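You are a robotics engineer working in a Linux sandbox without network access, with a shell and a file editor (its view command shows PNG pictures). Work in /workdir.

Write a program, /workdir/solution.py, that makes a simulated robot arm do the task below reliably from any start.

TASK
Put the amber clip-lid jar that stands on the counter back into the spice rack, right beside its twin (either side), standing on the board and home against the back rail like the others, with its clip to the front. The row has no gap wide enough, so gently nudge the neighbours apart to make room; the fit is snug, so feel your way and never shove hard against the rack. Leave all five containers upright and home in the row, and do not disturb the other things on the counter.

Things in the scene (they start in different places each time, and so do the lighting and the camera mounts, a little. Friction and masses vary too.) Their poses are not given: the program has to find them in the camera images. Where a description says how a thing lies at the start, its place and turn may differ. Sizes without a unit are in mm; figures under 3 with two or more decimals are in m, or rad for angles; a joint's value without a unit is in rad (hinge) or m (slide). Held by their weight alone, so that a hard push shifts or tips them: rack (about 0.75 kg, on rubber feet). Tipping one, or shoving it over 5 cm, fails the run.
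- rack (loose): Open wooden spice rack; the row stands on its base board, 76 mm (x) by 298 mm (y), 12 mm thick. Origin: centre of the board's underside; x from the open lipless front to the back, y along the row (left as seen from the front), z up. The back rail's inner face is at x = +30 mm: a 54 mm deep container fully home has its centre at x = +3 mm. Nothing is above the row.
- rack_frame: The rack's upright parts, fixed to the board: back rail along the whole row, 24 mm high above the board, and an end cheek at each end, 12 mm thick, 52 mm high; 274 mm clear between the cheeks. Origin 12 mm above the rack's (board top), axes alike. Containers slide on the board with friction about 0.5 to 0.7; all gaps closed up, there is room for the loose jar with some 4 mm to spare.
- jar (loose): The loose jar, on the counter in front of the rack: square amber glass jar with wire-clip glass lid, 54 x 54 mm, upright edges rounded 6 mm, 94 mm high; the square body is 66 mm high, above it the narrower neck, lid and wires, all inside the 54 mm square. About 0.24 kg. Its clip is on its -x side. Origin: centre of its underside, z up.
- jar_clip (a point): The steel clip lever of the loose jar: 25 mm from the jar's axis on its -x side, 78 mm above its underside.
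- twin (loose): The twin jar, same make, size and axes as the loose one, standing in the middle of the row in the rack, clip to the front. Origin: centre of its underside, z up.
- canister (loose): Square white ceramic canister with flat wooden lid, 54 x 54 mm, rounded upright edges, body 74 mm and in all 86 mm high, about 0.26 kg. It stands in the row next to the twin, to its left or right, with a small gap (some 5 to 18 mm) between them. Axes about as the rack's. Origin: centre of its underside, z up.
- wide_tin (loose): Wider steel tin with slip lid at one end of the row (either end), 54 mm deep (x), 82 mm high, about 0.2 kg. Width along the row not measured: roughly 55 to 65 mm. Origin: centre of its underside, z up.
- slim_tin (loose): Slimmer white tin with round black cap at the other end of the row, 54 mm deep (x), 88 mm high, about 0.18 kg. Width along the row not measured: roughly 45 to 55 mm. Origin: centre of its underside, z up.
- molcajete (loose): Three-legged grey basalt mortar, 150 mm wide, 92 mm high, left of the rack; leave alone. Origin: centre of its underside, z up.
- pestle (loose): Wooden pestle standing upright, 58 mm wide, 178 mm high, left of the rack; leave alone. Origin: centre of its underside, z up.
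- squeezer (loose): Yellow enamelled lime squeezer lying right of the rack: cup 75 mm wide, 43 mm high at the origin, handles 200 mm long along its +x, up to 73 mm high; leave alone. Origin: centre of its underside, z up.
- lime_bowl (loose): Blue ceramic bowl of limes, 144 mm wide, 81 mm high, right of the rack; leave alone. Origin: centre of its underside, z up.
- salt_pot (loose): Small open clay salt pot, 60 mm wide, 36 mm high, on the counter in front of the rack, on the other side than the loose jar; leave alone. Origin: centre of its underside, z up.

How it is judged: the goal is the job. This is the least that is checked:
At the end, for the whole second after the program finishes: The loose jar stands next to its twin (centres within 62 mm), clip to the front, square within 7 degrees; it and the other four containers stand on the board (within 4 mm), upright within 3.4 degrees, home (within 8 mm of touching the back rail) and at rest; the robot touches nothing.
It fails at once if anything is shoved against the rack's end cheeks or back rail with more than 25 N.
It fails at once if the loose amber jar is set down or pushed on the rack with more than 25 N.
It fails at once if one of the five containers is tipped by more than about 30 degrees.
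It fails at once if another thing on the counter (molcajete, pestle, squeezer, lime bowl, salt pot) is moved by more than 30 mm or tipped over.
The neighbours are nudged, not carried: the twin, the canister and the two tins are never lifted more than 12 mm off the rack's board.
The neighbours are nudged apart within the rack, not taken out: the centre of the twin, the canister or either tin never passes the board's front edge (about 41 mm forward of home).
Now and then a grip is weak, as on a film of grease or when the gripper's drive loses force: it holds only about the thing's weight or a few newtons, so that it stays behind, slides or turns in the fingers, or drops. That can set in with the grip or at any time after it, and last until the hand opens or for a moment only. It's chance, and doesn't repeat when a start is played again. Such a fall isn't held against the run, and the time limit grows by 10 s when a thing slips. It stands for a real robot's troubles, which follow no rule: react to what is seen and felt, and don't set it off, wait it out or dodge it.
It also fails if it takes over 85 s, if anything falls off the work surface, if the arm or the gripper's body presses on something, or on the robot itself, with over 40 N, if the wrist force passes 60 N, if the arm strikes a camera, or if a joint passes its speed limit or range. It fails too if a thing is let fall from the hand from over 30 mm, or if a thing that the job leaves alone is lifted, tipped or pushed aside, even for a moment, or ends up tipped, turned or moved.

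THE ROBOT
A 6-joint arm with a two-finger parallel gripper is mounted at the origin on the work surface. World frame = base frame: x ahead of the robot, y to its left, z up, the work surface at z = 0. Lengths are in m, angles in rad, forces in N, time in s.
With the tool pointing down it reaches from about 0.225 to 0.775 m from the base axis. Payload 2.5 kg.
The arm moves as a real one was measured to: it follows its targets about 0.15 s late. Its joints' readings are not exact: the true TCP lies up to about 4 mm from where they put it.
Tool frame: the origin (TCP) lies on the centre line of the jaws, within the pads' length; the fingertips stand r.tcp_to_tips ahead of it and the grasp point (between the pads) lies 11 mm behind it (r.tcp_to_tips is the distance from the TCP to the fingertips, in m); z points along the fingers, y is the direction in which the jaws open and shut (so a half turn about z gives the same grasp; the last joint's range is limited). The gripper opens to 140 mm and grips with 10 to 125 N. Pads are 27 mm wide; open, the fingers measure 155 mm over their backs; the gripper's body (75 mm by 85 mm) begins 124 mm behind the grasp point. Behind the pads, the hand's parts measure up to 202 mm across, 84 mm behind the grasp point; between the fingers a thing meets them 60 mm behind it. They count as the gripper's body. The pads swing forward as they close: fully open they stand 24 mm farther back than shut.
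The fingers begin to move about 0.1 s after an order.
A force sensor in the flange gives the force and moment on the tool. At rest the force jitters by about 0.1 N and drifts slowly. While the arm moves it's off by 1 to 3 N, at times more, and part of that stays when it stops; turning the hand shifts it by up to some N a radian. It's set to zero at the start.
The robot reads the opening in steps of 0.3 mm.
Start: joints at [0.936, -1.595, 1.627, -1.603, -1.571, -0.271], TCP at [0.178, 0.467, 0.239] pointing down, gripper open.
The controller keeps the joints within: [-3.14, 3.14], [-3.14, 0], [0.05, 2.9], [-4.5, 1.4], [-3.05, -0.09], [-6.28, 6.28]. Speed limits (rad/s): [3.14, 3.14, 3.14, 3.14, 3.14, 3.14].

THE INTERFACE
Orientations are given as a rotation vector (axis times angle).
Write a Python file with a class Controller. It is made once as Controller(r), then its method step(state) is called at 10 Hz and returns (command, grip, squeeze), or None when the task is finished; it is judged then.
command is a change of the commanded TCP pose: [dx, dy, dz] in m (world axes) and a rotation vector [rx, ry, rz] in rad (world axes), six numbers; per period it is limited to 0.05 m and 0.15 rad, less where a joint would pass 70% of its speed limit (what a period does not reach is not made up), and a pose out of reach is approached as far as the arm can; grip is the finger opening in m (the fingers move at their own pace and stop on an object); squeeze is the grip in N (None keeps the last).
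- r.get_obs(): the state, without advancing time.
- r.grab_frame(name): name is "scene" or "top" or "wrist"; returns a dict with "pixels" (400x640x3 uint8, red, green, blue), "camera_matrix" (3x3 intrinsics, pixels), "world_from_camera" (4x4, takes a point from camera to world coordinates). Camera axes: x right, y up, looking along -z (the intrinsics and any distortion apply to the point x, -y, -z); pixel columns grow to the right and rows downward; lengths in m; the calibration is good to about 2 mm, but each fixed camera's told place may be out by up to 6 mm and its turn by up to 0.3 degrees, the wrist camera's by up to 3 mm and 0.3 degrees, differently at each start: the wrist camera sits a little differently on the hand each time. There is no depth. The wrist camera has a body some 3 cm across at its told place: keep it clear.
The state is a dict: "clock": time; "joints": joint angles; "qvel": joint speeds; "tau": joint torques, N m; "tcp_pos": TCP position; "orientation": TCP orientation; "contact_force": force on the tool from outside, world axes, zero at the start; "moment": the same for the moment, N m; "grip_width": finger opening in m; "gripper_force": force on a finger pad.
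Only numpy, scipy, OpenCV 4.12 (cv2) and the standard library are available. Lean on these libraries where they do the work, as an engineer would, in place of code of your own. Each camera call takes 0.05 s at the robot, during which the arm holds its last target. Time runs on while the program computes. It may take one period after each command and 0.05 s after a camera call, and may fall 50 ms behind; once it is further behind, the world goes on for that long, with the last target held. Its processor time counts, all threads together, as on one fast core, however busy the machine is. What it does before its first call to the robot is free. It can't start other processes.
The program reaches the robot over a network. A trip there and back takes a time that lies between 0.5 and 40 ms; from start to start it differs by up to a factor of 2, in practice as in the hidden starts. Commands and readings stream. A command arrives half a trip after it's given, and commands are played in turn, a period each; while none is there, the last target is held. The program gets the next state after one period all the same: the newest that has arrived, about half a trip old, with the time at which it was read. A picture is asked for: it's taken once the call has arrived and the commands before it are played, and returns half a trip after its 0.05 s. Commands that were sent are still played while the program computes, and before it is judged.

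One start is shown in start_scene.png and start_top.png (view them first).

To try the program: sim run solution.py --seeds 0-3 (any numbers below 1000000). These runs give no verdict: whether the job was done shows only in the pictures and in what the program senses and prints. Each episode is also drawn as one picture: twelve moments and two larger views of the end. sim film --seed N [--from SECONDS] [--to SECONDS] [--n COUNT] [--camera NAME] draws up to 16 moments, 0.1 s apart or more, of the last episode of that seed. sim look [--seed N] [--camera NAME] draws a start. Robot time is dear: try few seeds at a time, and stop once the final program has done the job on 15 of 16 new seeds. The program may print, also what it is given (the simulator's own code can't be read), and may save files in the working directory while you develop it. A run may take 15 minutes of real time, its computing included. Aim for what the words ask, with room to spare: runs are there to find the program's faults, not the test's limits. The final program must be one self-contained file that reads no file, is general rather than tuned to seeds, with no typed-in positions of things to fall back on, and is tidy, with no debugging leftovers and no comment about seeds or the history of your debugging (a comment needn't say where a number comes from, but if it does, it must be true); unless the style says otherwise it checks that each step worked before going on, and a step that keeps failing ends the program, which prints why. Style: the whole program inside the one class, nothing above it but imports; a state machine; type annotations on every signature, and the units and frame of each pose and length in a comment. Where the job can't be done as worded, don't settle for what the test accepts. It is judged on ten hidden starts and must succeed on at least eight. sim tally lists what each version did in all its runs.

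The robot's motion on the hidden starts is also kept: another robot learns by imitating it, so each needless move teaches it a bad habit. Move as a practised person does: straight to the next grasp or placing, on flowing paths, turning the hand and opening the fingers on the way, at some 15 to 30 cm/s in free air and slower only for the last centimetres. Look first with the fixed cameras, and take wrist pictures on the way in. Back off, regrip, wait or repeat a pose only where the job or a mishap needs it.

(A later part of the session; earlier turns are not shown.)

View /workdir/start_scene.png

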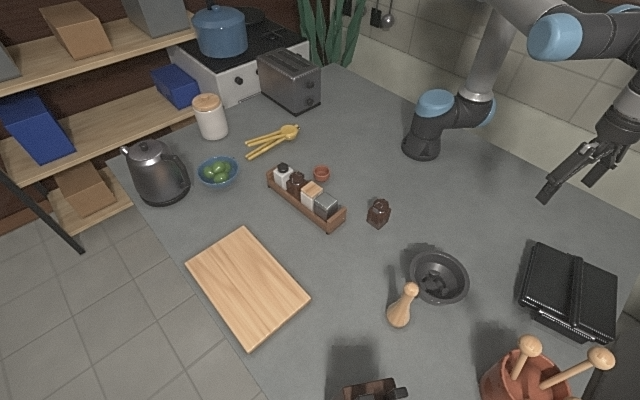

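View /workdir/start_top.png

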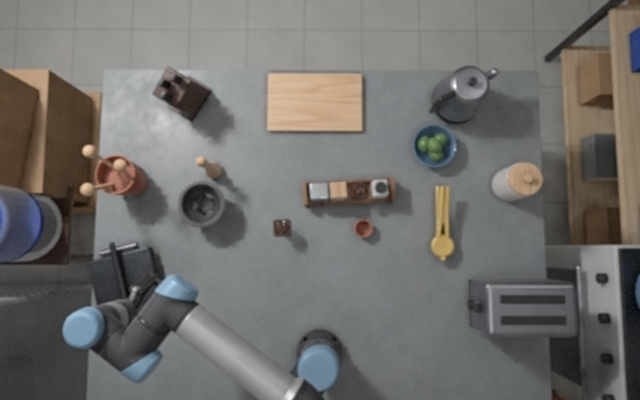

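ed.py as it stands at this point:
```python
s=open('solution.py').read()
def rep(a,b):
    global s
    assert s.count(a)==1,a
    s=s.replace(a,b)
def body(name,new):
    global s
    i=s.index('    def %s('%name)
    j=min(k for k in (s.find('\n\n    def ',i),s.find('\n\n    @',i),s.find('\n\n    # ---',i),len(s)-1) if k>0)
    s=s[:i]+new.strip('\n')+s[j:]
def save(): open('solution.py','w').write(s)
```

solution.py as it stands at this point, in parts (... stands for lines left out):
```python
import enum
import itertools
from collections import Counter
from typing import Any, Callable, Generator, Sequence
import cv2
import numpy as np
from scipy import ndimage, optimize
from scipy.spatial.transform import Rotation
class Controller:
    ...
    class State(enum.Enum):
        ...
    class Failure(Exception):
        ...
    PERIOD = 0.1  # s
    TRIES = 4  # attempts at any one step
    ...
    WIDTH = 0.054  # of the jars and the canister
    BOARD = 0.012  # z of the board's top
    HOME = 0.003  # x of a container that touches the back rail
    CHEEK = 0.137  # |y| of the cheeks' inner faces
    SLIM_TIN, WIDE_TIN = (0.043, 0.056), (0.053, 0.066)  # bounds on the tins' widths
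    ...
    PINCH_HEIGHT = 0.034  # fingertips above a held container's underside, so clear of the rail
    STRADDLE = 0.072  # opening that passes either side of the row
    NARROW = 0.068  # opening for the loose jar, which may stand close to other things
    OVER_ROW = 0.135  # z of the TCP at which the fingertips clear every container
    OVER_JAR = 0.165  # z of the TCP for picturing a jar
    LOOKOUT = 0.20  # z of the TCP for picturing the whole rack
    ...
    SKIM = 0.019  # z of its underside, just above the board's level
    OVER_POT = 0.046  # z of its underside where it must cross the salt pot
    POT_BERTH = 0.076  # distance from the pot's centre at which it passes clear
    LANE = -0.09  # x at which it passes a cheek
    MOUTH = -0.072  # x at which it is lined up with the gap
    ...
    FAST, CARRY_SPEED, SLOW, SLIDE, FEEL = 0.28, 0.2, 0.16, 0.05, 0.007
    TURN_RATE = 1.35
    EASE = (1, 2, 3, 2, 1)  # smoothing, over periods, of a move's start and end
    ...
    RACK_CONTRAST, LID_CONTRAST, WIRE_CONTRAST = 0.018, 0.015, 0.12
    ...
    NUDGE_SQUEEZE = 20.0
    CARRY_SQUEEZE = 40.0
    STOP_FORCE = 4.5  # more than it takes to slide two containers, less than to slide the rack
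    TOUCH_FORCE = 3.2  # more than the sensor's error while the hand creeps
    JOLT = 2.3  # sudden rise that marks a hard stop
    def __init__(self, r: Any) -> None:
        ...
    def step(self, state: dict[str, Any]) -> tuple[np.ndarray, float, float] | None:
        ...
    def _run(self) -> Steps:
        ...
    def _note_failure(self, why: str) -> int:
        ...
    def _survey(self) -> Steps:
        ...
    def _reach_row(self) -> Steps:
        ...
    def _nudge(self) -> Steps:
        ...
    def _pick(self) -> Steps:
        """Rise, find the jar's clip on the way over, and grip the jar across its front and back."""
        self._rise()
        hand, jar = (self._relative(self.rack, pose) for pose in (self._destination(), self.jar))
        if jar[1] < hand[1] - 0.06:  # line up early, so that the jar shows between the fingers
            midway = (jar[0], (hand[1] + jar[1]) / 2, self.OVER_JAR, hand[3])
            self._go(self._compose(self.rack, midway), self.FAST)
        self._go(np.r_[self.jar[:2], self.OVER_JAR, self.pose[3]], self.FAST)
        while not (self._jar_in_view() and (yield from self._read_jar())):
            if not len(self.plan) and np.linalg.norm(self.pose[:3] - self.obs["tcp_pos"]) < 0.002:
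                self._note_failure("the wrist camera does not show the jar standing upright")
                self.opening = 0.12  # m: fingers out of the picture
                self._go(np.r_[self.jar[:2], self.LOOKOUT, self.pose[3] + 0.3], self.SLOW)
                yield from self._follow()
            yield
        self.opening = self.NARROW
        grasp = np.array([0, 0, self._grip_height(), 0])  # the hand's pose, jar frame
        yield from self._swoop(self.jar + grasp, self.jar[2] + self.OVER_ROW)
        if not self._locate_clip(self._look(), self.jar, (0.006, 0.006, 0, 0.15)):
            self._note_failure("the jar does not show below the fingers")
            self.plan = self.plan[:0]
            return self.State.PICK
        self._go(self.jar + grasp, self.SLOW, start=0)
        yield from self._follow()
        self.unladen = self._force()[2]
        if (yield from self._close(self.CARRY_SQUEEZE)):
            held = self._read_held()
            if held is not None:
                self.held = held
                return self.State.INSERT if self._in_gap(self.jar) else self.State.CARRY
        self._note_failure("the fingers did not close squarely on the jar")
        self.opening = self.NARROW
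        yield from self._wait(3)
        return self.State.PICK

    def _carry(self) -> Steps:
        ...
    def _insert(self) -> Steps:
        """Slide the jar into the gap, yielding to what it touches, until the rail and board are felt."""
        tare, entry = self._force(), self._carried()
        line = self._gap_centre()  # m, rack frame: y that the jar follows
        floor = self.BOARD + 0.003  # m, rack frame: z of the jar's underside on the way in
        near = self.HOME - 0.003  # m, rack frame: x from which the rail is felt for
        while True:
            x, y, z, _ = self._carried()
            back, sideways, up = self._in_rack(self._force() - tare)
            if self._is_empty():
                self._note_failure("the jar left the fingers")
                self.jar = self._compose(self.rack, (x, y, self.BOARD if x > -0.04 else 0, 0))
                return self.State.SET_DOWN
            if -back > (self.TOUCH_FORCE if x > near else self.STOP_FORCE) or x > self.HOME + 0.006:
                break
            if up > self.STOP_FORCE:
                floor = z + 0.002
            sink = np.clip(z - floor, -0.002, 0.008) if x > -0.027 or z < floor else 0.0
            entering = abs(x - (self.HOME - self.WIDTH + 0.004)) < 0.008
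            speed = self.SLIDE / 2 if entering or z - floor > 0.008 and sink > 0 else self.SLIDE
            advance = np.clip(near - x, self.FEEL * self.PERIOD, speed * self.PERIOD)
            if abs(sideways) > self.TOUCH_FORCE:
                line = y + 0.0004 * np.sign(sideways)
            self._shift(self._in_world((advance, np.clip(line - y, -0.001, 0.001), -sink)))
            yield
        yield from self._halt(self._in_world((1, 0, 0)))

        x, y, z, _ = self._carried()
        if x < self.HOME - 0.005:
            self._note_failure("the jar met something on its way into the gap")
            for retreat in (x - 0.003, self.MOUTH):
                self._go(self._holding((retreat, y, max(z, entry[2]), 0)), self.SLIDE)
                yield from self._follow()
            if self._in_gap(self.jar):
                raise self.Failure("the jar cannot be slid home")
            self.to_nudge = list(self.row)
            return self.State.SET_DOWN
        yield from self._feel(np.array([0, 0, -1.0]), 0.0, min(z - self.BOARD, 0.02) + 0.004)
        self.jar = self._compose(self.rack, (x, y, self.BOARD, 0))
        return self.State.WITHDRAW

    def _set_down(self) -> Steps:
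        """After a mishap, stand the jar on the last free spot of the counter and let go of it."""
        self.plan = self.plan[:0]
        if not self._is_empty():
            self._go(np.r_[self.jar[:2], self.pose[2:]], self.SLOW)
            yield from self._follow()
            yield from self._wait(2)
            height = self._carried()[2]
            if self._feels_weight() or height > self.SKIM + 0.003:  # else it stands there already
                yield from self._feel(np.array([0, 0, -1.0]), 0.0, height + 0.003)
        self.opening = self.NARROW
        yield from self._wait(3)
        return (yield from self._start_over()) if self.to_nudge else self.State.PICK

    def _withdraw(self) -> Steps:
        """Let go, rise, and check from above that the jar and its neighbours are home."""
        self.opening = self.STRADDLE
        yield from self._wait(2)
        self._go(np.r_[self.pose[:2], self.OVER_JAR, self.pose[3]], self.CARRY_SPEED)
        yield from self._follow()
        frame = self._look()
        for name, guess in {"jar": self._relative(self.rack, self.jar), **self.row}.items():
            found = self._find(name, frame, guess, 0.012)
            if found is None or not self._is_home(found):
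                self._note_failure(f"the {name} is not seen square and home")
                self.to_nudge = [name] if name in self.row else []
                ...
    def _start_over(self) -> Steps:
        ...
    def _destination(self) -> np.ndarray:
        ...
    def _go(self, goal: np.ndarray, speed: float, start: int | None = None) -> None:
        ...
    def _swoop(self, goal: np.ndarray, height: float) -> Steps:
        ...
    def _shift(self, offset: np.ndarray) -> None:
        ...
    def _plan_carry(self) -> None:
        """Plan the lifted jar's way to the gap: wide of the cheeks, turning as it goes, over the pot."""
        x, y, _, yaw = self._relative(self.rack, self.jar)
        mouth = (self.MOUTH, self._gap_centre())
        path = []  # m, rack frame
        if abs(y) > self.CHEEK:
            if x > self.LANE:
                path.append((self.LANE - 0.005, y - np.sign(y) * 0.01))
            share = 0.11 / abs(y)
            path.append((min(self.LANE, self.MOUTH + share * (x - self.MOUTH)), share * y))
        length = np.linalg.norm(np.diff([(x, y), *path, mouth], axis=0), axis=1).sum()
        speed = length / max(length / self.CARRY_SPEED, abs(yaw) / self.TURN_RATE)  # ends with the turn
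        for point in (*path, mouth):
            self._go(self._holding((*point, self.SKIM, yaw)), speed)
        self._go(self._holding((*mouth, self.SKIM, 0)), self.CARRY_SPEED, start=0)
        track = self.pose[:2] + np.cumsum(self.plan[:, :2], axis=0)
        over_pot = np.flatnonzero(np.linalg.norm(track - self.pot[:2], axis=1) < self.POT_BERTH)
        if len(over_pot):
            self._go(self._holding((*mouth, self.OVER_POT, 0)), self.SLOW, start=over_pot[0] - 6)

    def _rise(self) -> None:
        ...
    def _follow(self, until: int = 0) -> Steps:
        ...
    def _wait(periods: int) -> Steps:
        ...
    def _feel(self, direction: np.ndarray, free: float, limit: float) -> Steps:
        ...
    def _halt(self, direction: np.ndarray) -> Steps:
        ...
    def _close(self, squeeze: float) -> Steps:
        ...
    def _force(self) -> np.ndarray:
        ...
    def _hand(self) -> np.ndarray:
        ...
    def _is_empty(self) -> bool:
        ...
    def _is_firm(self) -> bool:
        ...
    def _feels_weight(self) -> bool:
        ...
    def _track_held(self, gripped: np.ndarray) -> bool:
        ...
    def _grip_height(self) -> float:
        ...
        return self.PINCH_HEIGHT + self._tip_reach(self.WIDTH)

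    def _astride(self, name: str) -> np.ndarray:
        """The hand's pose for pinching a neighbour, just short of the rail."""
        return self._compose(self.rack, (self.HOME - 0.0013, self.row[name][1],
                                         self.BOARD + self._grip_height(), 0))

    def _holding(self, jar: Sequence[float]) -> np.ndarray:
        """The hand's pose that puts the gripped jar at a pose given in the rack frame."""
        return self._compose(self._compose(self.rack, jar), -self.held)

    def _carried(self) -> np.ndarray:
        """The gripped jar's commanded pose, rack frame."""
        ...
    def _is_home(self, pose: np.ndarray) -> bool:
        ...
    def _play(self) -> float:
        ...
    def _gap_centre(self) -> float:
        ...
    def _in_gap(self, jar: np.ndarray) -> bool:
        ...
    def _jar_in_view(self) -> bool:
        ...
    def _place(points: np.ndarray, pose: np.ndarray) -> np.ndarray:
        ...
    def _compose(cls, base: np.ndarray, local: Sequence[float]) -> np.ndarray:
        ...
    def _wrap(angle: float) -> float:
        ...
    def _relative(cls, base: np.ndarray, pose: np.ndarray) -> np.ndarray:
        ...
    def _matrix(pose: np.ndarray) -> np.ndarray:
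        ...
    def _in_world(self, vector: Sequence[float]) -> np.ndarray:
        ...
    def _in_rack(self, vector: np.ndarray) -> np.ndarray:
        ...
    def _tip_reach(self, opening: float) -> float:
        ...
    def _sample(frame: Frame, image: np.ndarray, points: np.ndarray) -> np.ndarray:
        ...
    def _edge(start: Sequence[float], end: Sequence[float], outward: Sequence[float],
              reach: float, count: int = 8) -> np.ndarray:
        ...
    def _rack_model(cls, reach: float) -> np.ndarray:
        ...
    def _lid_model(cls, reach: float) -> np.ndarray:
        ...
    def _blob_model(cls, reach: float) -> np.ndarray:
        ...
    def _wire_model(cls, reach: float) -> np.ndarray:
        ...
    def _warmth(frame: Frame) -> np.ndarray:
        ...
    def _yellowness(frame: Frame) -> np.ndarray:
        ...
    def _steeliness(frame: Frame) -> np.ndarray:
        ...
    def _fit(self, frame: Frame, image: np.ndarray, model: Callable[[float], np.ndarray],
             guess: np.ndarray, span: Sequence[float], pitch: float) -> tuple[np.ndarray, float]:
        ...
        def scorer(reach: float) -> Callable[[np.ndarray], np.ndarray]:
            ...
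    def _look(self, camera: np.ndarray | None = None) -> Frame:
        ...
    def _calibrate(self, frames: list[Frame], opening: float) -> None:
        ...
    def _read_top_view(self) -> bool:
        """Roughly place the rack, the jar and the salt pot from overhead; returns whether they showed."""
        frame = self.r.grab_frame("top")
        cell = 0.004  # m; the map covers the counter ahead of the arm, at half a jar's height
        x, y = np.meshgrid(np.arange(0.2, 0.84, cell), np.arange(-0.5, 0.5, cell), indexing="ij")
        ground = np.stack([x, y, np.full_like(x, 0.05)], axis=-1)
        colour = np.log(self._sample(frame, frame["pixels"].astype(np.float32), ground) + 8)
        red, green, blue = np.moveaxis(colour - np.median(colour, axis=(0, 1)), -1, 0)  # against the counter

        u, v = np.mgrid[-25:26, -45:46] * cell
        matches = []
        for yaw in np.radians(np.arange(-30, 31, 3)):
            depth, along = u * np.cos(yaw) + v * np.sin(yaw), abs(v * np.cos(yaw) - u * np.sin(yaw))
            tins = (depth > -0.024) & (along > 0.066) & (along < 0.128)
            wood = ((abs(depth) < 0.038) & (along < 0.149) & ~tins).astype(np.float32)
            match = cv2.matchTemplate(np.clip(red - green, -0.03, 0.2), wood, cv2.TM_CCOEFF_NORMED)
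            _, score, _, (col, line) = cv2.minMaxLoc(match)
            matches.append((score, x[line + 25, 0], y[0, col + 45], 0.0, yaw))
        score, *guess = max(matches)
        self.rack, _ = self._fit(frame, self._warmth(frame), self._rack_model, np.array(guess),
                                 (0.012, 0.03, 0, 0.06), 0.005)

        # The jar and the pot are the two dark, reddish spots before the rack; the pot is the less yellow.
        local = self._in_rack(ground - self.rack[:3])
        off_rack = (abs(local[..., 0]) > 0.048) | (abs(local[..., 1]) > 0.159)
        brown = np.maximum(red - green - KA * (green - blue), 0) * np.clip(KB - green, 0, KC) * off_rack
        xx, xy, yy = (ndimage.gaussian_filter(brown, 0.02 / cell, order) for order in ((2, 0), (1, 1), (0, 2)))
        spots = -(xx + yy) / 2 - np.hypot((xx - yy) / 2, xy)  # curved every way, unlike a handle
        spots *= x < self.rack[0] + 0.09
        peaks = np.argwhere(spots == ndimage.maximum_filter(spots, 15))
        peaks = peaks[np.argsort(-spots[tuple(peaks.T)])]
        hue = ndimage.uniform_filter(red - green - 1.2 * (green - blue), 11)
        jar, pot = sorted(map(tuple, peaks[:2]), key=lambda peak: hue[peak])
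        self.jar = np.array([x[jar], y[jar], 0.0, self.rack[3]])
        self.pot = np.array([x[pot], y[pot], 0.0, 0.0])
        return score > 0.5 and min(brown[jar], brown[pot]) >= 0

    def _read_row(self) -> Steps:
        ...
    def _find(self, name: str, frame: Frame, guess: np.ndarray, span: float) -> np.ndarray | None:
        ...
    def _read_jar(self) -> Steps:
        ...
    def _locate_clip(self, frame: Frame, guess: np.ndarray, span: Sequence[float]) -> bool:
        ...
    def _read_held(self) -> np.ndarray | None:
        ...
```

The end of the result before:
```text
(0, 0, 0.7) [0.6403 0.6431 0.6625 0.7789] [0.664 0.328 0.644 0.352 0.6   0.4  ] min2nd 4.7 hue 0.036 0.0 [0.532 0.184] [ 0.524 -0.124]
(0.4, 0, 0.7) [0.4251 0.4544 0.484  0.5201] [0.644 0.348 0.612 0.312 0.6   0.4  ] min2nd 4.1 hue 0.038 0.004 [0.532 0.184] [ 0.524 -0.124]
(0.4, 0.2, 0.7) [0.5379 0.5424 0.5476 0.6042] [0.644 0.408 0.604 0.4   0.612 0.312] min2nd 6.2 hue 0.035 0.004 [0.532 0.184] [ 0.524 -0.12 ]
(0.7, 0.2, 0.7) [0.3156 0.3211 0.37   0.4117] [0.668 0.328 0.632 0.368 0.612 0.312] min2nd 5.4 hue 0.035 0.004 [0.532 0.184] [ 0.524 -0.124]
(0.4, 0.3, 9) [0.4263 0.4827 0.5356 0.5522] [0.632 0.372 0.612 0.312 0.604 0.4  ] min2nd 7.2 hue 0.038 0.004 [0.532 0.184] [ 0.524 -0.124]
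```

```bash
cd /workdir; python3 - <<'E'
from ed import *
rep("        brown = np.maximum(red - green - KA * (green - blue), 0) * np.clip(KB - green, 0, KC) * off_rack\n","        reddish, yellowish = red - green, green - blue\n        brown = np.maximum(reddish - 0.7 * yellowish, 0) * np.clip(0.2 - green, 0, 0.7) * off_rack\n")
rep("uniform_filter(red - green - 1.2 * (green - blue), 11)","uniform_filter(reddish - 1.2 * yellowish, 11)")
rep("min(brown[jar], brown[pot]) >= 0","min(spots[jar], spots[pot]) > 1e-4")
rep('''                self._note_failure("the wrist camera does not show the jar standing upright")
''','''                tries = self._note_failure("the wrist camera does not show the jar standing upright")
                if tries == 2 and not self.held.any():  # never gripped: this may be the salt pot
                    self.jar, self.pot = self.pot, self.jar
                    return self.State.PICK
''')
rep('''            self._go(self._holding((*mouth, self.OVER_POT, 0)), self.SLOW, start=over_pot[0] - 6)
''','''            start = over_pot[0] - 6  # periods: be up in time, holding back if the pot is that close
            self.plan = np.pad(self.plan, ((max(0, -start), 0), (0, 0)))
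            self._go(self._holding((*mouth, self.OVER_POT, 0)), self.SLOW, start=start)
''')
save()
E
cat solution.py
```

```text
import enum
import itertools
from collections import Counter
from typing import Any, Callable, Generator, Sequence

import cv2
import numpy as np
from scipy import ndimage, optimize
from scipy.spatial.transform import Rotation


class Controller:
    """Slides the twin and the canister apart, then slots the loose jar in between them.

    Lengths are in m, angles in rad, forces in N and times in s. A pose is [x, y, z, yaw], in the
    world frame unless a comment names another. The rack frame has x to the back rail, y along the
    row and its origin under the board; a container's frame has its origin under its centre. The
    hand always points down, and its pose is the TCP with the yaw of the direction its jaws close in.
    """

    class State(enum.Enum):
        SURVEY = enum.auto()
        REACH_ROW = enum.auto()
        NUDGE = enum.auto()
        PICK = enum.auto()
        CARRY = enum.auto()
        INSERT = enum.auto()
        SET_DOWN = enum.auto()
        WITHDRAW = enum.auto()
        DONE = enum.auto()

    class Failure(Exception):
        """The job cannot go on; the message says why."""

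    Frame = dict[str, np.ndarray]
    Steps = Generator[None, None, Any]  # yields once per control period

    PERIOD = 0.1  # s
    TRIES = 4  # attempts at any one step

    # Things: m, rack frame.
    WIDTH = 0.054  # of the jars and the canister
    BOARD = 0.012  # z of the board's top
    HOME = 0.003  # x of a container that touches the back rail
    CHEEK = 0.137  # |y| of the cheeks' inner faces
    SLIM_TIN, WIDE_TIN = (0.043, 0.056), (0.053, 0.066)  # bounds on the tins' widths

    # Hand: m.
    PINCH_HEIGHT = 0.034  # fingertips above a held container's underside, so clear of the rail
    STRADDLE = 0.072  # opening that passes either side of the row
    NARROW = 0.068  # opening for the loose jar, which may stand close to other things
    OVER_ROW = 0.135  # z of the TCP at which the fingertips clear every container
    OVER_JAR = 0.165  # z of the TCP for picturing a jar
    LOOKOUT = 0.20  # z of the TCP for picturing the whole rack

    # The carried jar: m, rack frame.
    SKIM = 0.019  # z of its underside, just above the board's level
    OVER_POT = 0.046  # z of its underside where it must cross the salt pot
    POT_BERTH = 0.076  # distance from the pot's centre at which it passes clear
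    LANE = -0.09  # x at which it passes a cheek
    MOUTH = -0.072  # x at which it is lined up with the gap

    # Speeds: m/s, rad/s.
    FAST, CARRY_SPEED, SLOW, SLIDE, FEEL = 0.28, 0.2, 0.16, 0.05, 0.007
    TURN_RATE = 1.35
    EASE = (1, 2, 3, 2, 1)  # smoothing, over periods, of a move's start and end

    # The least contrast with which a thing counts as seen.
    RACK_CONTRAST, LID_CONTRAST, WIRE_CONTRAST = 0.018, 0.015, 0.12

    # Forces: N.
    NUDGE_SQUEEZE = 20.0
    CARRY_SQUEEZE = 40.0
    STOP_FORCE = 4.5  # more than it takes to slide two containers, less than to slide the rack
    TOUCH_FORCE = 3.2  # more than the sensor's error while the hand creeps
    JOLT = 2.3  # sudden rise that marks a hard stop

    def __init__(self, r: Any) -> None:
        self.r = r
        self.obs = r.get_obs()
        self.pose = self._hand()  # as commanded so far
        self.plan = np.zeros((0, 4))  # pose changes still to send, one row per period
        self.opening = float(self.obs["grip_width"])  # m
        self.squeeze = self.NUDGE_SQUEEZE
        self.hand_from_camera = np.eye(4)  # as told
        self.mount_error = np.zeros(3)  # m, camera frame: true minus told place of the wrist camera
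        self.rack = np.zeros(4)  # pose
        self.jar = np.zeros(4)  # pose
        self.pot = np.zeros(4)  # pose of the salt pot
        self.row: dict[str, np.ndarray] = {}  # poses of the twin and the canister, rack frame
        self.slim_side = 0.0  # sign of the slim tin's y, rack frame
        self.to_nudge: list[str] = []
        self.held = np.zeros(4)  # pose of the gripped jar, hand frame
        self.unladen = 0.0  # upward force read just before gripping the jar
        self.failures: Counter[str] = Counter()
        self.machine = self._run()

    # ------------------------------------------------------------------ state machine

    def step(self, state: dict[str, Any]) -> tuple[np.ndarray, float, float] | None:
        self.obs = state
        try:
            next(self.machine)
        except StopIteration:
            return None
        except self.Failure as why:
            print(f"Stopped: {why}")
            return None
        change = self.plan[0] if len(self.plan) else np.zeros(4)
        self.plan = self.plan[1:]
        self.pose = self.pose + change
        return np.r_[change[:3], 0.0, 0.0, change[3]], self.opening, self.squeeze

    def _run(self) -> Steps:
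        """Run each state's handler; a handler returns the state that follows."""
        handlers = {
            self.State.SURVEY: self._survey, self.State.REACH_ROW: self._reach_row,
            self.State.NUDGE: self._nudge, self.State.PICK: self._pick,
            self.State.CARRY: self._carry, self.State.INSERT: self._insert,
            self.State.SET_DOWN: self._set_down, self.State.WITHDRAW: self._withdraw,
        }
        state = self.State.SURVEY
        while state is not self.State.DONE:
            print(f"{self.obs['clock']:5.1f} s  {state.name}")
            state = yield from handlers[state]()
        print("The jar stands home beside its twin.")

    def _note_failure(self, why: str) -> int:
        """Report a step that failed and return how often it has; end the job once it keeps failing."""
        print(f"{self.obs['clock']:5.1f} s  {why}")
        self.failures[why] += 1
        if self.failures[why] >= self.TRIES:
            raise self.Failure(f"{why} ({self.TRIES} times)")
        return self.failures[why]

    def _survey(self) -> Steps:
        """Find the rack and the jar overhead and fly there, calibrating the wrist camera on the way."""
        frames = [self._look()]
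        self.hand_from_camera = np.linalg.inv(self._matrix(self.pose)) @ frames[0]["world_from_camera"]
        while not self._read_top_view():
            self._note_failure("the overhead camera shows no rack and jar")
            yield
        self._go(self._compose(self.rack, (0, 0, self.LOOKOUT, 0)), self.FAST)
        for _ in range(3):
            yield from self._wait(4)
            frames.append(self._look())
        yield
        self._calibrate(frames, self.opening)
        return self.State.REACH_ROW

    def _reach_row(self) -> Steps:
        """Measure the row on the way in and come down astride the first neighbour."""
        while np.any(abs(self._relative(self.rack, self._hand())[:2]) > (0.09, 0.075)) and len(self.plan):
            yield  # until both cheeks show between the fingers
        while not (yield from self._read_row()):
            tries = self._note_failure("the wrist camera does not show the rack, the twin and the canister")
            self._go(self._compose(self.rack, (0.01 * (1 - tries), 0, self.LOOKOUT, 0)), self.SLOW)
            yield from self._follow()
        jar_side = self._relative(self.rack, self.jar)[1]  # finish on the way to the jar
        self.to_nudge = sorted(self.row, key=lambda name: self.row[name][1] * jar_side)
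        self.opening = self.STRADDLE
        yield from self._swoop(self._astride(self.to_nudge[0]), self.OVER_JAR)

        frame = self._look()  # less blurred than the first, now that the hand only sinks
        rack, contrast = self._fit(frame, self._warmth(frame), self._rack_model, self.rack,
                                   (0.004, 0, 0, 0.01), 0.002)
        if contrast > self.RACK_CONTRAST:
            self.rack = rack
            self._go(self._astride(self.to_nudge[0]), self.SLOW, start=0)
        return self.State.NUDGE

    def _nudge(self) -> Steps:
        """Pinch a neighbour low down and slide it, with the tin beyond it, until the cheek is felt."""
        name, last = self.to_nudge[0], len(self.to_nudge) == 1
        other = next(key for key in self.row if key != name)
        side = np.sign(self.row[name][1] - self.row[other][1])
        self._go(self._astride(name), self.SLOW)
        yield from self._follow()
        tare = self._force()
        if not (yield from self._close(self.NUDGE_SQUEEZE)):
            self._note_failure(f"the fingers did not close on the {name}")
            return (yield from self._start_over())
        if self._in_rack(tare - self._force())[0] > self.TOUCH_FORCE:  # it would rub along the rail
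            self._shift(self._in_world((-0.001, 0, 0)))
            yield from self._wait(3)

        # Where the stop may be: m from the rack's middle.
        if last:
            nearest = 2 * self.WIDTH - abs(self.row[other][1])
            farthest = nearest + 0.008
        else:
            tin = self.SLIM_TIN if side == self.slim_side else self.WIDE_TIN
            farthest, nearest = self.CHEEK - self.WIDTH / 2 - np.array(tin)
        start = side * self._relative(self.rack, self.pose)[1]
        felt = yield from self._feel(self._in_world((0, side, 0)), nearest - start,
                                     max(farthest - start, 0) + 0.004)
        self.opening = self.STRADDLE
        yield from self._wait(2)

        hand = self._relative(self.rack, self.pose)
        found = self._find(name, self._look(), np.r_[hand[:2], self.BOARD, 0], 0.04)
        if found is None:
            self._note_failure(f"lost sight of the {name}")
            return (yield from self._start_over())
        self.row[name] = found
        closed_up = felt and abs(found[1] - hand[1]) < 0.004
        if not self._is_home(found) or not (closed_up or last and self._play() > 0.003):
            self._note_failure(f"the {name} slipped instead of closing up")
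        elif last and self._play() < -0.001:
            self._note_failure("the gap is still too narrow")
            self.to_nudge = [name, other]
        else:
            self.to_nudge.pop(0)
        return self.State.NUDGE if self.to_nudge else self.State.PICK

    def _pick(self) -> Steps:
        """Rise, find the jar's clip on the way over, and grip the jar across its front and back."""
        self._rise()
        hand, jar = (self._relative(self.rack, pose) for pose in (self._destination(), self.jar))
        if jar[1] < hand[1] - 0.06:  # line up early, so that the jar shows between the fingers
            midway = (jar[0], (hand[1] + jar[1]) / 2, self.OVER_JAR, hand[3])
            self._go(self._compose(self.rack, midway), self.FAST)
        self._go(np.r_[self.jar[:2], self.OVER_JAR, self.pose[3]], self.FAST)
        while not (self._jar_in_view() and (yield from self._read_jar())):
            if not len(self.plan) and np.linalg.norm(self.pose[:3] - self.obs["tcp_pos"]) < 0.002:
                tries = self._note_failure("the wrist camera does not show the jar standing upright")
                if tries == 2 and not self.held.any():  # never gripped: this may be the salt pot
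                    self.jar, self.pot = self.pot, self.jar
                    return self.State.PICK
                self.opening = 0.12  # m: fingers out of the picture
                self._go(np.r_[self.jar[:2], self.LOOKOUT, self.pose[3] + 0.3], self.SLOW)
                yield from self._follow()
            yield
        self.opening = self.NARROW
        grasp = np.array([0, 0, self._grip_height(), 0])  # the hand's pose, jar frame
        yield from self._swoop(self.jar + grasp, self.jar[2] + self.OVER_ROW)
        if not self._locate_clip(self._look(), self.jar, (0.006, 0.006, 0, 0.15)):
            self._note_failure("the jar does not show below the fingers")
            self.plan = self.plan[:0]
            return self.State.PICK
        self._go(self.jar + grasp, self.SLOW, start=0)
        yield from self._follow()
        self.unladen = self._force()[2]
        if (yield from self._close(self.CARRY_SQUEEZE)):
            held = self._read_held()
            if held is not None:
                self.held = held
                return self.State.INSERT if self._in_gap(self.jar) else self.State.CARRY
        self._note_failure("the fingers did not close squarely on the jar")
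        self.opening = self.NARROW
        yield from self._wait(3)
        return self.State.PICK

    def _carry(self) -> Steps:
        """Skim the jar round the rack to the mouth of the gap, so low that a slip only drops it a little."""
        gripped = self.held  # hand frame
        self._go(self.pose + [0, 0, self.SKIM, 0], self.SLOW)
        while len(self.plan) > 1 and self._is_firm():
            yield
        if not (self._is_firm() and self._track_held(gripped)):
            self._note_failure("the jar did not come up with the fingers")
            return self.State.SET_DOWN

        self._plan_carry()
        trail = [self.jar[:2].copy()] * 2  # m, world frame: where the jar has been, by period
        while len(self.plan):
            yield
            trail.append(self._compose(self._hand(), self.held)[:2])
            if self._is_empty():
                self._note_failure("the jar left the fingers")
                self.jar[:2] = trail[-3]
                return self.State.SET_DOWN
            if np.linalg.norm(trail[-1] - self.pot[:2]) > self.POT_BERTH:
                self.jar[:2] = trail[-1]  # the last free spot on the counter
            time_to_look = len(self.plan) % 4 == 0 or not self._feels_weight()
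            if not self._is_firm() or time_to_look and not self._track_held(gripped):
                self._note_failure("the jar slipped in the fingers")
                return self.State.SET_DOWN
        return self.State.INSERT

    def _insert(self) -> Steps:
        """Slide the jar into the gap, yielding to what it touches, until the rail and board are felt."""
        tare, entry = self._force(), self._carried()
        line = self._gap_centre()  # m, rack frame: y that the jar follows
        floor = self.BOARD + 0.003  # m, rack frame: z of the jar's underside on the way in
        near = self.HOME - 0.003  # m, rack frame: x from which the rail is felt for
        while True:
            x, y, z, _ = self._carried()
            back, sideways, up = self._in_rack(self._force() - tare)
            if self._is_empty():
                self._note_failure("the jar left the fingers")
                self.jar = self._compose(self.rack, (x, y, self.BOARD if x > -0.04 else 0, 0))
                return self.State.SET_DOWN
            if -back > (self.TOUCH_FORCE if x > near else self.STOP_FORCE) or x > self.HOME + 0.006:
                break
            if up > self.STOP_FORCE:
                floor = z + 0.002
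            sink = np.clip(z - floor, -0.002, 0.008) if x > -0.027 or z < floor else 0.0
            entering = abs(x - (self.HOME - self.WIDTH + 0.004)) < 0.008
            speed = self.SLIDE / 2 if entering or z - floor > 0.008 and sink > 0 else self.SLIDE
            advance = np.clip(near - x, self.FEEL * self.PERIOD, speed * self.PERIOD)
< truncated lines 302-552 >
...-> np.ndarray:
        """A world pose in the frame of base."""
        offset = Rotation.from_euler("z", -base[3]).apply(pose[:3] - base[:3])
        return np.r_[offset, cls._wrap(pose[3] - base[3])]

    @staticmethod
    def _matrix(pose: np.ndarray) -> np.ndarray:
        """A pose as a 4x4 transform."""
        matrix = np.eye(4)
        matrix[:3, :3], matrix[:3, 3] = Rotation.from_euler("z", pose[3]).as_matrix(), pose[:3]
        return matrix

    def _in_world(self, vector: Sequence[float]) -> np.ndarray:
        """A vector along the rack's axes, in world axes."""
        return self._matrix(self.rack)[:3, :3] @ vector

    def _in_rack(self, vector: np.ndarray) -> np.ndarray:
        """A vector along the world's axes, in rack axes."""
        return vector @ self._matrix(self.rack)[:3, :3]

    def _tip_reach(self, opening: float) -> float:
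        """How far (m) the fingertips stand ahead of the TCP at an opening (m): they swing on an arc."""
        return self.r.tcp_to_tips - 0.1 * (1 - np.sqrt(1 - (opening / 0.2 - 0.05) ** 2))

    # ------------------------------------------------------------------ vision

    @staticmethod
    def _sample(frame: Frame, image: np.ndarray, points: np.ndarray) -> np.ndarray:
        """An image's values where world points (k, n, 3; m) appear in the frame."""
        camera = frame["world_from_camera"]
        matrix = camera[:3, :3] * [1, -1, -1] @ frame["camera_matrix"].T
        rays = (points - camera[:3, 3]) @ matrix
        pixels = (rays[..., :2] / rays[..., 2:]).astype(np.float32)
        return cv2.remap(image, pixels, None, cv2.INTER_LINEAR, borderMode=cv2.BORDER_REPLICATE)

    @staticmethod
    def _edge(start: Sequence[float], end: Sequence[float], outward: Sequence[float],
              reach: float, count: int = 8) -> np.ndarray:
        """Rows [x, y, z, weight] that compare the two sides of an edge, reach (m) away from it."""
        line, side = np.linspace(start, end, count), np.multiply(outward, reach)
        return np.r_[np.c_[line - side, np.ones(count)], np.c_[line + side, -np.ones(count)]]

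    @classmethod
    def _rack_model(cls, reach: float) -> np.ndarray:
        """The board's front edge and the outline of the cheeks' tops (m, rack frame)."""
        edges = [cls._edge((-0.038, -0.11, 0.0), (-0.038, 0.11, 0.0), (-1, 0, 0), reach, 24)]
        for end in (-1, 1):
            edges.append(cls._edge((-0.033, end * 0.149, 0.064), (0.033, end * 0.149, 0.064),
                                   (0, end, 0), reach, 10))
            edges.append(cls._edge((0.038, end * 0.140, 0.064), (0.038, end * 0.146, 0.064),
                                   (1, 0, 0), reach, 3))
        return np.vstack(edges)

    @classmethod
    def _lid_model(cls, reach: float) -> np.ndarray:
        """The canister's lid as the wrist camera sees it, from the +y side (m, canister frame)."""
        half, top, rim = 0.024, 0.083, 0.076
        edges = [cls._edge((-0.018, -half, top), (0.018, -half, top), (0, -1, 0), reach),
                 cls._edge((-0.018, half, rim), (0.018, half, rim), (0, 1, 0), reach)]
        edges += [cls._edge((side * half, -0.018, top), (side * half, 0.018, top), (side, 0, 0), reach)
                  for side in (-1, 1)]
        return np.vstack(edges)

    @classmethod
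    def _blob_model(cls, reach: float) -> np.ndarray:
        """A jar's round lid against the counter about it, whatever its turn (m, jar frame)."""
        spokes = np.c_[np.cos(np.arange(24) * np.pi / 12), np.sin(np.arange(24) * np.pi / 12)]
        return np.vstack([np.c_[spokes * radius, np.full(24, 0.06), np.full(24, weight)]
                          for radius, weight in ((0.022, 1), (0.028, 1), (0.034, -1), (0.040, -1))])

    @classmethod
    def _wire_model(cls, reach: float) -> np.ndarray:
        """The clip's bail and the hinge on a jar's lid, as lines against their flanks (m, jar frame)."""
        bail = [(-0.0195, -0.0112, 0.0893), (-0.004, -0.008, 0.0926),
                (-0.004, 0.008, 0.0926), (-0.0195, 0.0112, 0.0893)]
        hinge = [(0.0228, -0.006, 0.0857), (0.0184, 0.0, 0.0912), (0.0228, 0.006, 0.0857)]
        edges = []
        for wire, count in ((bail, 6), (hinge, 3)):
            for start, end in itertools.pairwise(np.array(wire)):
                across = np.cross(end - start, (0, 0, 1))
                half = (0.001 + reach / 2) * across / np.linalg.norm(across)
                edges += [cls._edge(start + s * half, end + s * half, s * half, 1.0, count) for s in (-1, 1)]
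        return np.vstack(edges)

    @staticmethod
    def _warmth(frame: Frame) -> np.ndarray:
        """High on the rack's wood and on amber glass, in light or shade."""
        colour = frame["pixels"].astype(np.float32) + 8
        return np.log(colour[..., 0] / colour[..., 1])

    @staticmethod
    def _yellowness(frame: Frame) -> np.ndarray:
        """High on the canister's pale wooden lid."""
        colour = frame["pixels"].astype(np.float32)
        return (colour[..., 1] - colour[..., 2]) / 255

    @staticmethod
    def _steeliness(frame: Frame) -> np.ndarray:
        """High on thin steel wire in front of amber glass."""
        colour = np.log(frame["pixels"].astype(np.float32) + 20)
        blue = colour[..., 2] - 0.4 * colour[..., 0]
        return np.minimum(cv2.morphologyEx(blue, cv2.MORPH_TOPHAT, np.ones((9, 9), np.uint8)), 0.4)

    def _fit(self, frame: Frame, image: np.ndarray, model: Callable[[float], np.ndarray],
             guess: np.ndarray, span: Sequence[float], pitch: float) -> tuple[np.ndarray, float]:
        """The pose within +-span of guess where a model shows best, and its mean contrast there.

        A grid with the given pitch (m) is searched first, and its best pose is then refined.
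        """
        span = np.array(span)
        metres_per_pixel = (abs(frame["world_from_camera"][2, 3] - guess[2] - 0.08)
                            / frame["camera_matrix"][0, 0])
        unit = np.array([1, 1, 2, 1 / np.abs(model(0.0)[:, :2]).max()])  # like shifts of the model

        def scorer(reach: float) -> Callable[[np.ndarray], np.ndarray]:
            points = model(reach)
            smooth = cv2.GaussianBlur(image, (0, 0), max(0.7, 0.6 * reach / metres_per_pixel))
            weights = 2 * points[:, 3] / len(points)
            return lambda poses: self._sample(frame, smooth, self._place(points, poses)) @ weights

        counts = np.floor(span / (pitch * unit)).astype(int)
        axes = [np.arange(-n, n + 1) * pitch * u for n, u in zip(counts, unit)]
        grid = np.stack(np.meshgrid(*axes), axis=-1).reshape(-1, 4)
        grid = np.c_[self._place(grid, guess), guess[3] + grid[:, 3]]
        pose = grid[np.argmax(scorer(pitch)(grid))]
        free = np.diag(unit)[span > 0]
        for reach in (pitch * 0.6, 0.0008):
            score = scorer(reach)
            found = optimize.minimize(
                lambda shift: -score((pose + shift @ free)[None])[0], np.zeros(len(free)),
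                method="Nelder-Mead",
                options={"initial_simplex": np.eye(len(free) + 1, len(free), -1) * reach,
                         "xatol": 5e-5, "fatol": 1.0, "maxfev": 150})
            pose = pose + found.x @ free
        return pose, -found.fun

    def _look(self, camera: np.ndarray | None = None) -> Frame:
        """A wrist picture with the camera's pose (4x4; as told, or as given) corrected for its mount."""
        frame = self.r.grab_frame("wrist")
        camera = np.array(frame["world_from_camera"] if camera is None else camera)
        camera[:3, 3] += camera[:3, :3] @ self.mount_error
        return {**frame, "world_from_camera": camera}

    def _calibrate(self, frames: list[Frame], opening: float) -> None:
        """Find the wrist camera's mount error from the fingertips, pictured at one opening (m)."""
        z = -self._tip_reach(opening)  # m, hand frame, like the outline
        outline = []
        for side in (-1, 1):
            inner, outer = side * opening / 2, side * (opening / 2 + 0.0075)
            outline += [np.linspace((inner, 0.0135, z), (outer, 0.0135, z), 8),
                        np.linspace((inner, 0.011, z), (inner, -0.011, z), 8),
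                        np.linspace((outer, 0.0135, z + 0.003), (outer, 0.0135, z + 0.03), 8)]
        points = np.vstack(outline)
        edges = np.mean([np.sqrt(ndimage.gaussian_gradient_magnitude(
            np.log(f["pixels"][..., 1].astype(np.float32) + 10), 0.7)) for f in frames], axis=0)
        view = {**frames[0], "world_from_camera": self.hand_from_camera}
        axis = np.arange(-0.0045, 0.0046, 0.0006)
        shifts = np.array(list(itertools.product(axis, repeat=3)))
        best = shifts[np.argmax(self._sample(view, edges, points + shifts[:, None]).mean(axis=1))]
        shifts = best + shifts / 7
        best = shifts[np.argmax(self._sample(view, edges, points + shifts[:, None]).mean(axis=1))]
        self.mount_error = -self.hand_from_camera[:3, :3].T @ best

    def _read_top_view(self) -> bool:
        """Roughly place the rack, the jar and the salt pot from overhead; returns whether they showed."""
        frame = self.r.grab_frame("top")
        cell = 0.004  # m; the map covers the counter ahead of the arm, at half a jar's height
        x, y = np.meshgrid(np.arange(0.2, 0.84, cell), np.arange(-0.5, 0.5, cell), indexing="ij")
        ground = np.stack([x, y, np.full_like(x, 0.05)], axis=-1)
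        colour = np.log(self._sample(frame, frame["pixels"].astype(np.float32), ground) + 8)
        red, green, blue = np.moveaxis(colour - np.median(colour, axis=(0, 1)), -1, 0)  # against the counter

        u, v = np.mgrid[-25:26, -45:46] * cell
        matches = []
        for yaw in np.radians(np.arange(-30, 31, 3)):
            depth, along = u * np.cos(yaw) + v * np.sin(yaw), abs(v * np.cos(yaw) - u * np.sin(yaw))
            tins = (depth > -0.024) & (along > 0.066) & (along < 0.128)
            wood = ((abs(depth) < 0.038) & (along < 0.149) & ~tins).astype(np.float32)
            match = cv2.matchTemplate(np.clip(red - green, -0.03, 0.2), wood, cv2.TM_CCOEFF_NORMED)
            _, score, _, (col, line) = cv2.minMaxLoc(match)
            matches.append((score, x[line + 25, 0], y[0, col + 45], 0.0, yaw))
        score, *guess = max(matches)
        self.rack, _ = self._fit(frame, self._warmth(frame), self._rack_model, np.array(guess),
                                 (0.012, 0.03, 0, 0.06), 0.005)

        # The jar and the pot are the two dark, reddish spots before the rack; the pot is the less yellow.
        local = self._in_rack(ground - self.rack[:3])
        off_rack = (abs(local[..., 0]) > 0.048) | (abs(local[..., 1]) > 0.159)
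        reddish, yellowish = red - green, green - blue
        brown = np.maximum(reddish - 0.7 * yellowish, 0) * np.clip(0.2 - green, 0, 0.7) * off_rack
        xx, xy, yy = (ndimage.gaussian_filter(brown, 0.02 / cell, order) for order in ((2, 0), (1, 1), (0, 2)))
        spots = -(xx + yy) / 2 - np.hypot((xx - yy) / 2, xy)  # curved every way, unlike a handle
        spots *= x < self.rack[0] + 0.09
        peaks = np.argwhere(spots == ndimage.maximum_filter(spots, 15))
        peaks = peaks[np.argsort(-spots[tuple(peaks.T)])]
        hue = ndimage.uniform_filter(reddish - 1.2 * yellowish, 11)
        jar, pot = sorted(map(tuple, peaks[:2]), key=lambda peak: hue[peak])
        self.jar = np.array([x[jar], y[jar], 0.0, self.rack[3]])
        self.pot = np.array([x[pot], y[pot], 0.0, 0.0])
        return score > 0.5 and min(spots[jar], spots[pot]) > 1e-4

    def _read_row(self) -> Steps:
        """Measure the rack, the twin and the canister in a wrist picture; returns whether all showed."""
        frame = self._look()
        yield
        rack, contrast = self._fit(frame, self._warmth(frame), self._rack_model, self.rack,
                                   (0.02, 0.028, 0.004, 0.03), 0.004)
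        if contrast < self.RACK_CONTRAST or abs(rack[2]) > 0.007:
            return False
        yield
        home = np.array([self.HOME - 0.002, 0, self.BOARD, 0])
        if not self.row:  # the overhead camera errs alike for the rack and what stands near it
            self.jar, self.pot = (self._compose(rack, self._relative(self.rack, pose))
                                  for pose in (self.jar, self.pot))
        self.rack = rack
        tops = np.array([[(0, side * y, 0.1) for y in np.linspace(0.095, 0.11, 5)] for side in (-1, 1)])
        shade = self._sample(frame, frame["pixels"], np.array([self._place(top, rack) for top in tops]))
        self.slim_side = (-1, 1)[np.argmin(shade.mean(axis=(1, 2)))]  # by its black cap
        row = {name: self._find(name, frame, home, 0.075) for name in ("twin", "canister")}
        if any(pose is None for pose in row.values()):
            return False
        self.row = row
        return True

    def _find(self, name: str, frame: Frame, guess: np.ndarray, span: float) -> np.ndarray | None:
        """A container's pose, within span (m) along the row of a guess; both in the rack frame."""
        guess, spans = self._compose(self.rack, guess), (0.006, span, 0, 0.07)
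        if name == "canister":
            pose, contrast = self._fit(frame, self._yellowness(frame), self._lid_model, guess, spans, 0.003)
            seen = contrast > self.LID_CONTRAST
        else:
            pose, contrast = self._fit(frame, self._steeliness(frame), self._wire_model, guess, spans, 0.002)
            seen = contrast > self.WIRE_CONTRAST
        return self._relative(self.rack, pose) if seen else None

    def _read_jar(self) -> Steps:
        """Measure the loose jar and its clip in a wrist picture; returns whether they showed."""
        frame = self._look()
        yield
        guess = self.jar
        if not self._in_gap(guess):
            guess, _ = self._fit(frame, self._warmth(frame), self._blob_model, guess, (0.035, 0.035, 0, 0), 0.005)
            yield
        return self._locate_clip(frame, guess, (0.008, 0.008, 0, np.pi))

    def _locate_clip(self, frame: Frame, guess: np.ndarray, span: Sequence[float]) -> bool:
        """Update the loose jar's pose from its wires, within +-span of a guess; returns whether they showed."""
        pose, contrast = self._fit(frame, self._steeliness(frame), self._wire_model, guess, span, 0.002)
        if contrast > self.WIRE_CONTRAST:
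            self.jar = pose
        return contrast > self.WIRE_CONTRAST

    def _read_held(self) -> np.ndarray | None:
        """The pose of the jar between the fingers (hand frame), or None if it does not show there."""
        frame = self._look(self.hand_from_camera)
        pose, contrast = self._fit(frame, self._steeliness(frame), self._wire_model,
                                   np.array([0, 0, -self._grip_height(), 0]), (0.002, 0.008, 0, 0), 0.002)
        return pose * [0, 1, 1, 0] if contrast > 0.7 * self.WIRE_CONTRAST else None  # in the hand's shade
```

```bash
cd /workdir; python3 - <<'E'
import ed,re
from ed import *
rep("        PICK = enum.auto()\n","        REACH_JAR = enum.auto()\n        GRIP = enum.auto()\n")
rep('''self.State.NUDGE: self._nudge, self.State.PICK: self._pick,
            self.State.CARRY: self._carry, self.State.INSERT: self._insert,
            self.State.SET_DOWN: self._set_down, self.State.WITHDRAW: self._withdraw,''','''self.State.NUDGE: self._nudge, self.State.REACH_JAR: self._reach_jar,
            self.State.GRIP: self._grip, self.State.CARRY: self._carry,
            self.State.INSERT: self._insert, self.State.SET_DOWN: self._set_down,
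            self.State.WITHDRAW: self._withdraw,''')
rep('''    def _pick(self) -> Steps:
        """Rise, find the jar's clip on the way over, and grip the jar across its front and back."""''','''    def _reach_jar(self) -> Steps:
        """Rise, find the jar's clip on the way over, and turn the jaws to its front and back."""''')
rep('''        grasp = np.array([0, 0, self._grip_height(), 0])  # the hand's pose, jar frame
        yield from self._swoop(self.jar + grasp, self.jar[2] + self.OVER_ROW)
''','''        yield from self._swoop(self._astride_jar(), self.jar[2] + self.OVER_ROW)
''')
rep('''        self._go(self.jar + grasp, self.SLOW, start=0)
''','''        return self.State.GRIP

    def _grip(self) -> Steps:
        """Come down astride the jar, close on it, and see how it sits between the fingers."""
        self._go(self._astride_jar(), self.SLOW, start=0)
''')
rep('''    def _holding(''','''    def _astride_jar(self) -> np.ndarray:
        """The hand's pose for gripping the loose jar."""
        return self.jar + [0, 0, self._grip_height(), 0]

    def _holding(''')
body('_set_down','''
    def _set_down(self) -> Steps:
        """After a mishap, stand the jar on the last free spot of the counter and let go of it."""
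        self.plan = self.plan[:0]
        astride = not self._is_empty()
        if astride:
            self.jar[3] = self.pose[3]
            self._go(np.r_[self.jar[:2], self.pose[2:]], self.SLOW)
            yield from self._follow()
            yield from self._wait(2)
            height = self._carried()[2]
            if self._feels_weight() or height > self.SKIM + 0.003:  # else it stands there already
                yield from self._feel(np.array([0, 0, -1.0]), 0.0, height + 0.003)
        self.opening = self.NARROW
        yield from self._wait(4)
        if self.to_nudge:
            return (yield from self._start_over())
        if astride and self._locate_clip(self._look(), self.jar, (0.004, 0.014, 0, 0.15)):
            return self.State.GRIP
        return self.State.REACH_JAR
''')
rep("        if x < self.HOME - 0.005:\n            self._note","        if x < self.HOME - 0.005 and not self._in_gap(self.jar):\n            self._note")
rep('''            if self._in_gap(self.jar):
                raise self.Failure("the jar cannot be slid home")
''','')
rep('''    FAST, CARRY_SPEED, SLOW, SLIDE, FEEL = 0.28, 0.2, 0.16, 0.05, 0.007
    TURN_RATE = 1.35
''','''    CRUISE, CARRY_SPEED, APPROACH, SLIDE, FEEL = 0.28, 0.2, 0.16, 0.05, 0.007
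    TURN_RATE = 1.3
''')
rep("whatever its turn (m, jar frame)","for any turn and reach (m, jar frame)")
rep("# as commanded so far","# the hand's pose as commanded so far")
rep("np.eye(4)  # as told","np.eye(4)  # m: the wrist camera's told pose, hand frame")
rep("    # Hand: m.","    # Hand: m, heights above the counter unless said otherwise.")
rep("# upward force read","# N: upward force read")
rep('''    def step(self, state: dict[str, Any]) -> tuple[np.ndarray, float, float] | None:
''','''    def step(self, state: dict[str, Any]) -> tuple[np.ndarray, float, float] | None:
        """Advance the state machine by one period and send the next row of the plan."""
''')
ed.s=ed.s.replace("State.PICK","State.REACH_JAR").replace("self.SLOW","self.APPROACH").replace("self.FAST","self.CRUISE")
save()
E
cat > inj.txt <<'E'

_B2 = Controller
class Controller(_B2):
    mode = 0
    def step(s, st):
        if s.mode == 1: st = dict(st, gripper_force=42.)
        o = super().step(st)
        if o is None: return o
        x, y, z, _ = s._relative(s.rack, s._hand())
        if s.mode == 0 and s.squeeze > 30 and s.opening < .05 and z > .055 and (COND):
            s.mode = 1; print('INJECT', st['clock'], x, y, z)
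        if s.mode == 1:
            if s.opening > .06: s.mode = 2
            else: return o[0], .0541, 10.
        return o
E
t(){ (cat solution.py hook.txt; sed "s/COND/$2/" inj.txt) > dev_inj.py; sim run dev_inj.py --seeds $1 | grep -v "SURVEY\|ROW"; }
t 79 'abs(y) < .15'; t 55 'x > -.068'; python3 sm.py -2
```

```text
seed 79: ran (30.07 s)
  peaks (forces smoothed over 0.04 s; joint_speed as a share of its limit): {'wrist_N': 11.5, 'joint_speed': 0.3}
  printed:
    data/r_1799219873227582242.pkl
      3.8 s  NUDGE
      7.6 s  NUDGE
     10.5 s  REACH_JAR
     13.2 s  GRIP
     14.4 s  CARRY
    INJECT 16.6417 -0.09017491768375185 0.13453427333941517 0.07630881357809806
     17.0 s  the jar slipped in the fingers
     17.0 s  SET_DOWN
     20.7 s  GRIP
     21.9 s  CARRY
     24.0 s  INSERT
     27.5 s  WITHDRAW
    The jar stands home beside its twin.
    slim -1 mount [1.6 2.1 1.2] play 3.3 held [ -0.    0.4 -39.5   0. ]
seed 79 drawn, picture: /workdir/pics/film_24_79.png
1 run
seed 55: ran (23.73 s)
  peaks (forces smoothed over 0.04 s; joint_speed as a share of its limit): {'wrist_N': 7.02, 'joint_speed': 0.44}
  printed:
    data/r_1799220048150738066.pkl
      3.5 s  NUDGE
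      7.6 s  NUDGE
     11.0 s  REACH_JAR
     14.2 s  GRIP
     15.4 s  CARRY
     17.5 s  INSERT
    INJECT 17.8833 -0.0640048807467651 0.007847564707374776 0.058247607227599564
     21.1 s  WITHDRAW
    The jar stands home beside its twin.
    slim 1 mount [ 1.4 -1.  -3.4] play 4.3 held [  0.    0.5 -39.5   0. ]
seed 55 drawn, picture: /workdir/pics/film_25_55.png
1 run
227582242 rackz -0.5 jar [[-74, 320, 0, 31, 0.28]]
   heldy [ 0.5  0.5  0.6  0.5  0.4  0.5 -7.1  0.4  0.4  0.3  0.4  0.3  0.4] minc 0.02 lidc 0.046 rackc 0.064 row c 0.24 refine [(array([-1.0,  3.8]), 0.05), (array([-124.6, -533.6]), 0.28), (array([14.0, 71.2]), 0.27)]
   final [ 4.3 -5.3  0.3] [ 1.8 50.4 -1.3] [  1.6 -61.1   0.5]
   insertion F range [-1.2 -1.2 -0.3] [0.9 0.3 1.2] release at [ 4.6 -4.9 52.2]
150738066 rackz -3.1 jar [[-145, -75, 0, 71, 0.26]]
   heldy [0.3 0.3 0.3 0.3 0.3 0.5] minc 0.20 lidc 0.044 rackc 0.067 row c 0.25 refine [(array([-1.1, -3.1]), 0.06), (array([99.4, -6.8]), 0.27)]
   final [ 3.3  7.9 -0.3] [  2.1 -48.9  -0.3] [ 3.0 64.7 -0.6]
   insertion F range [-1.4  0.0  0.0] [4.6 1.6 4.0] release at [ 2.8  7.8 48.5]
```

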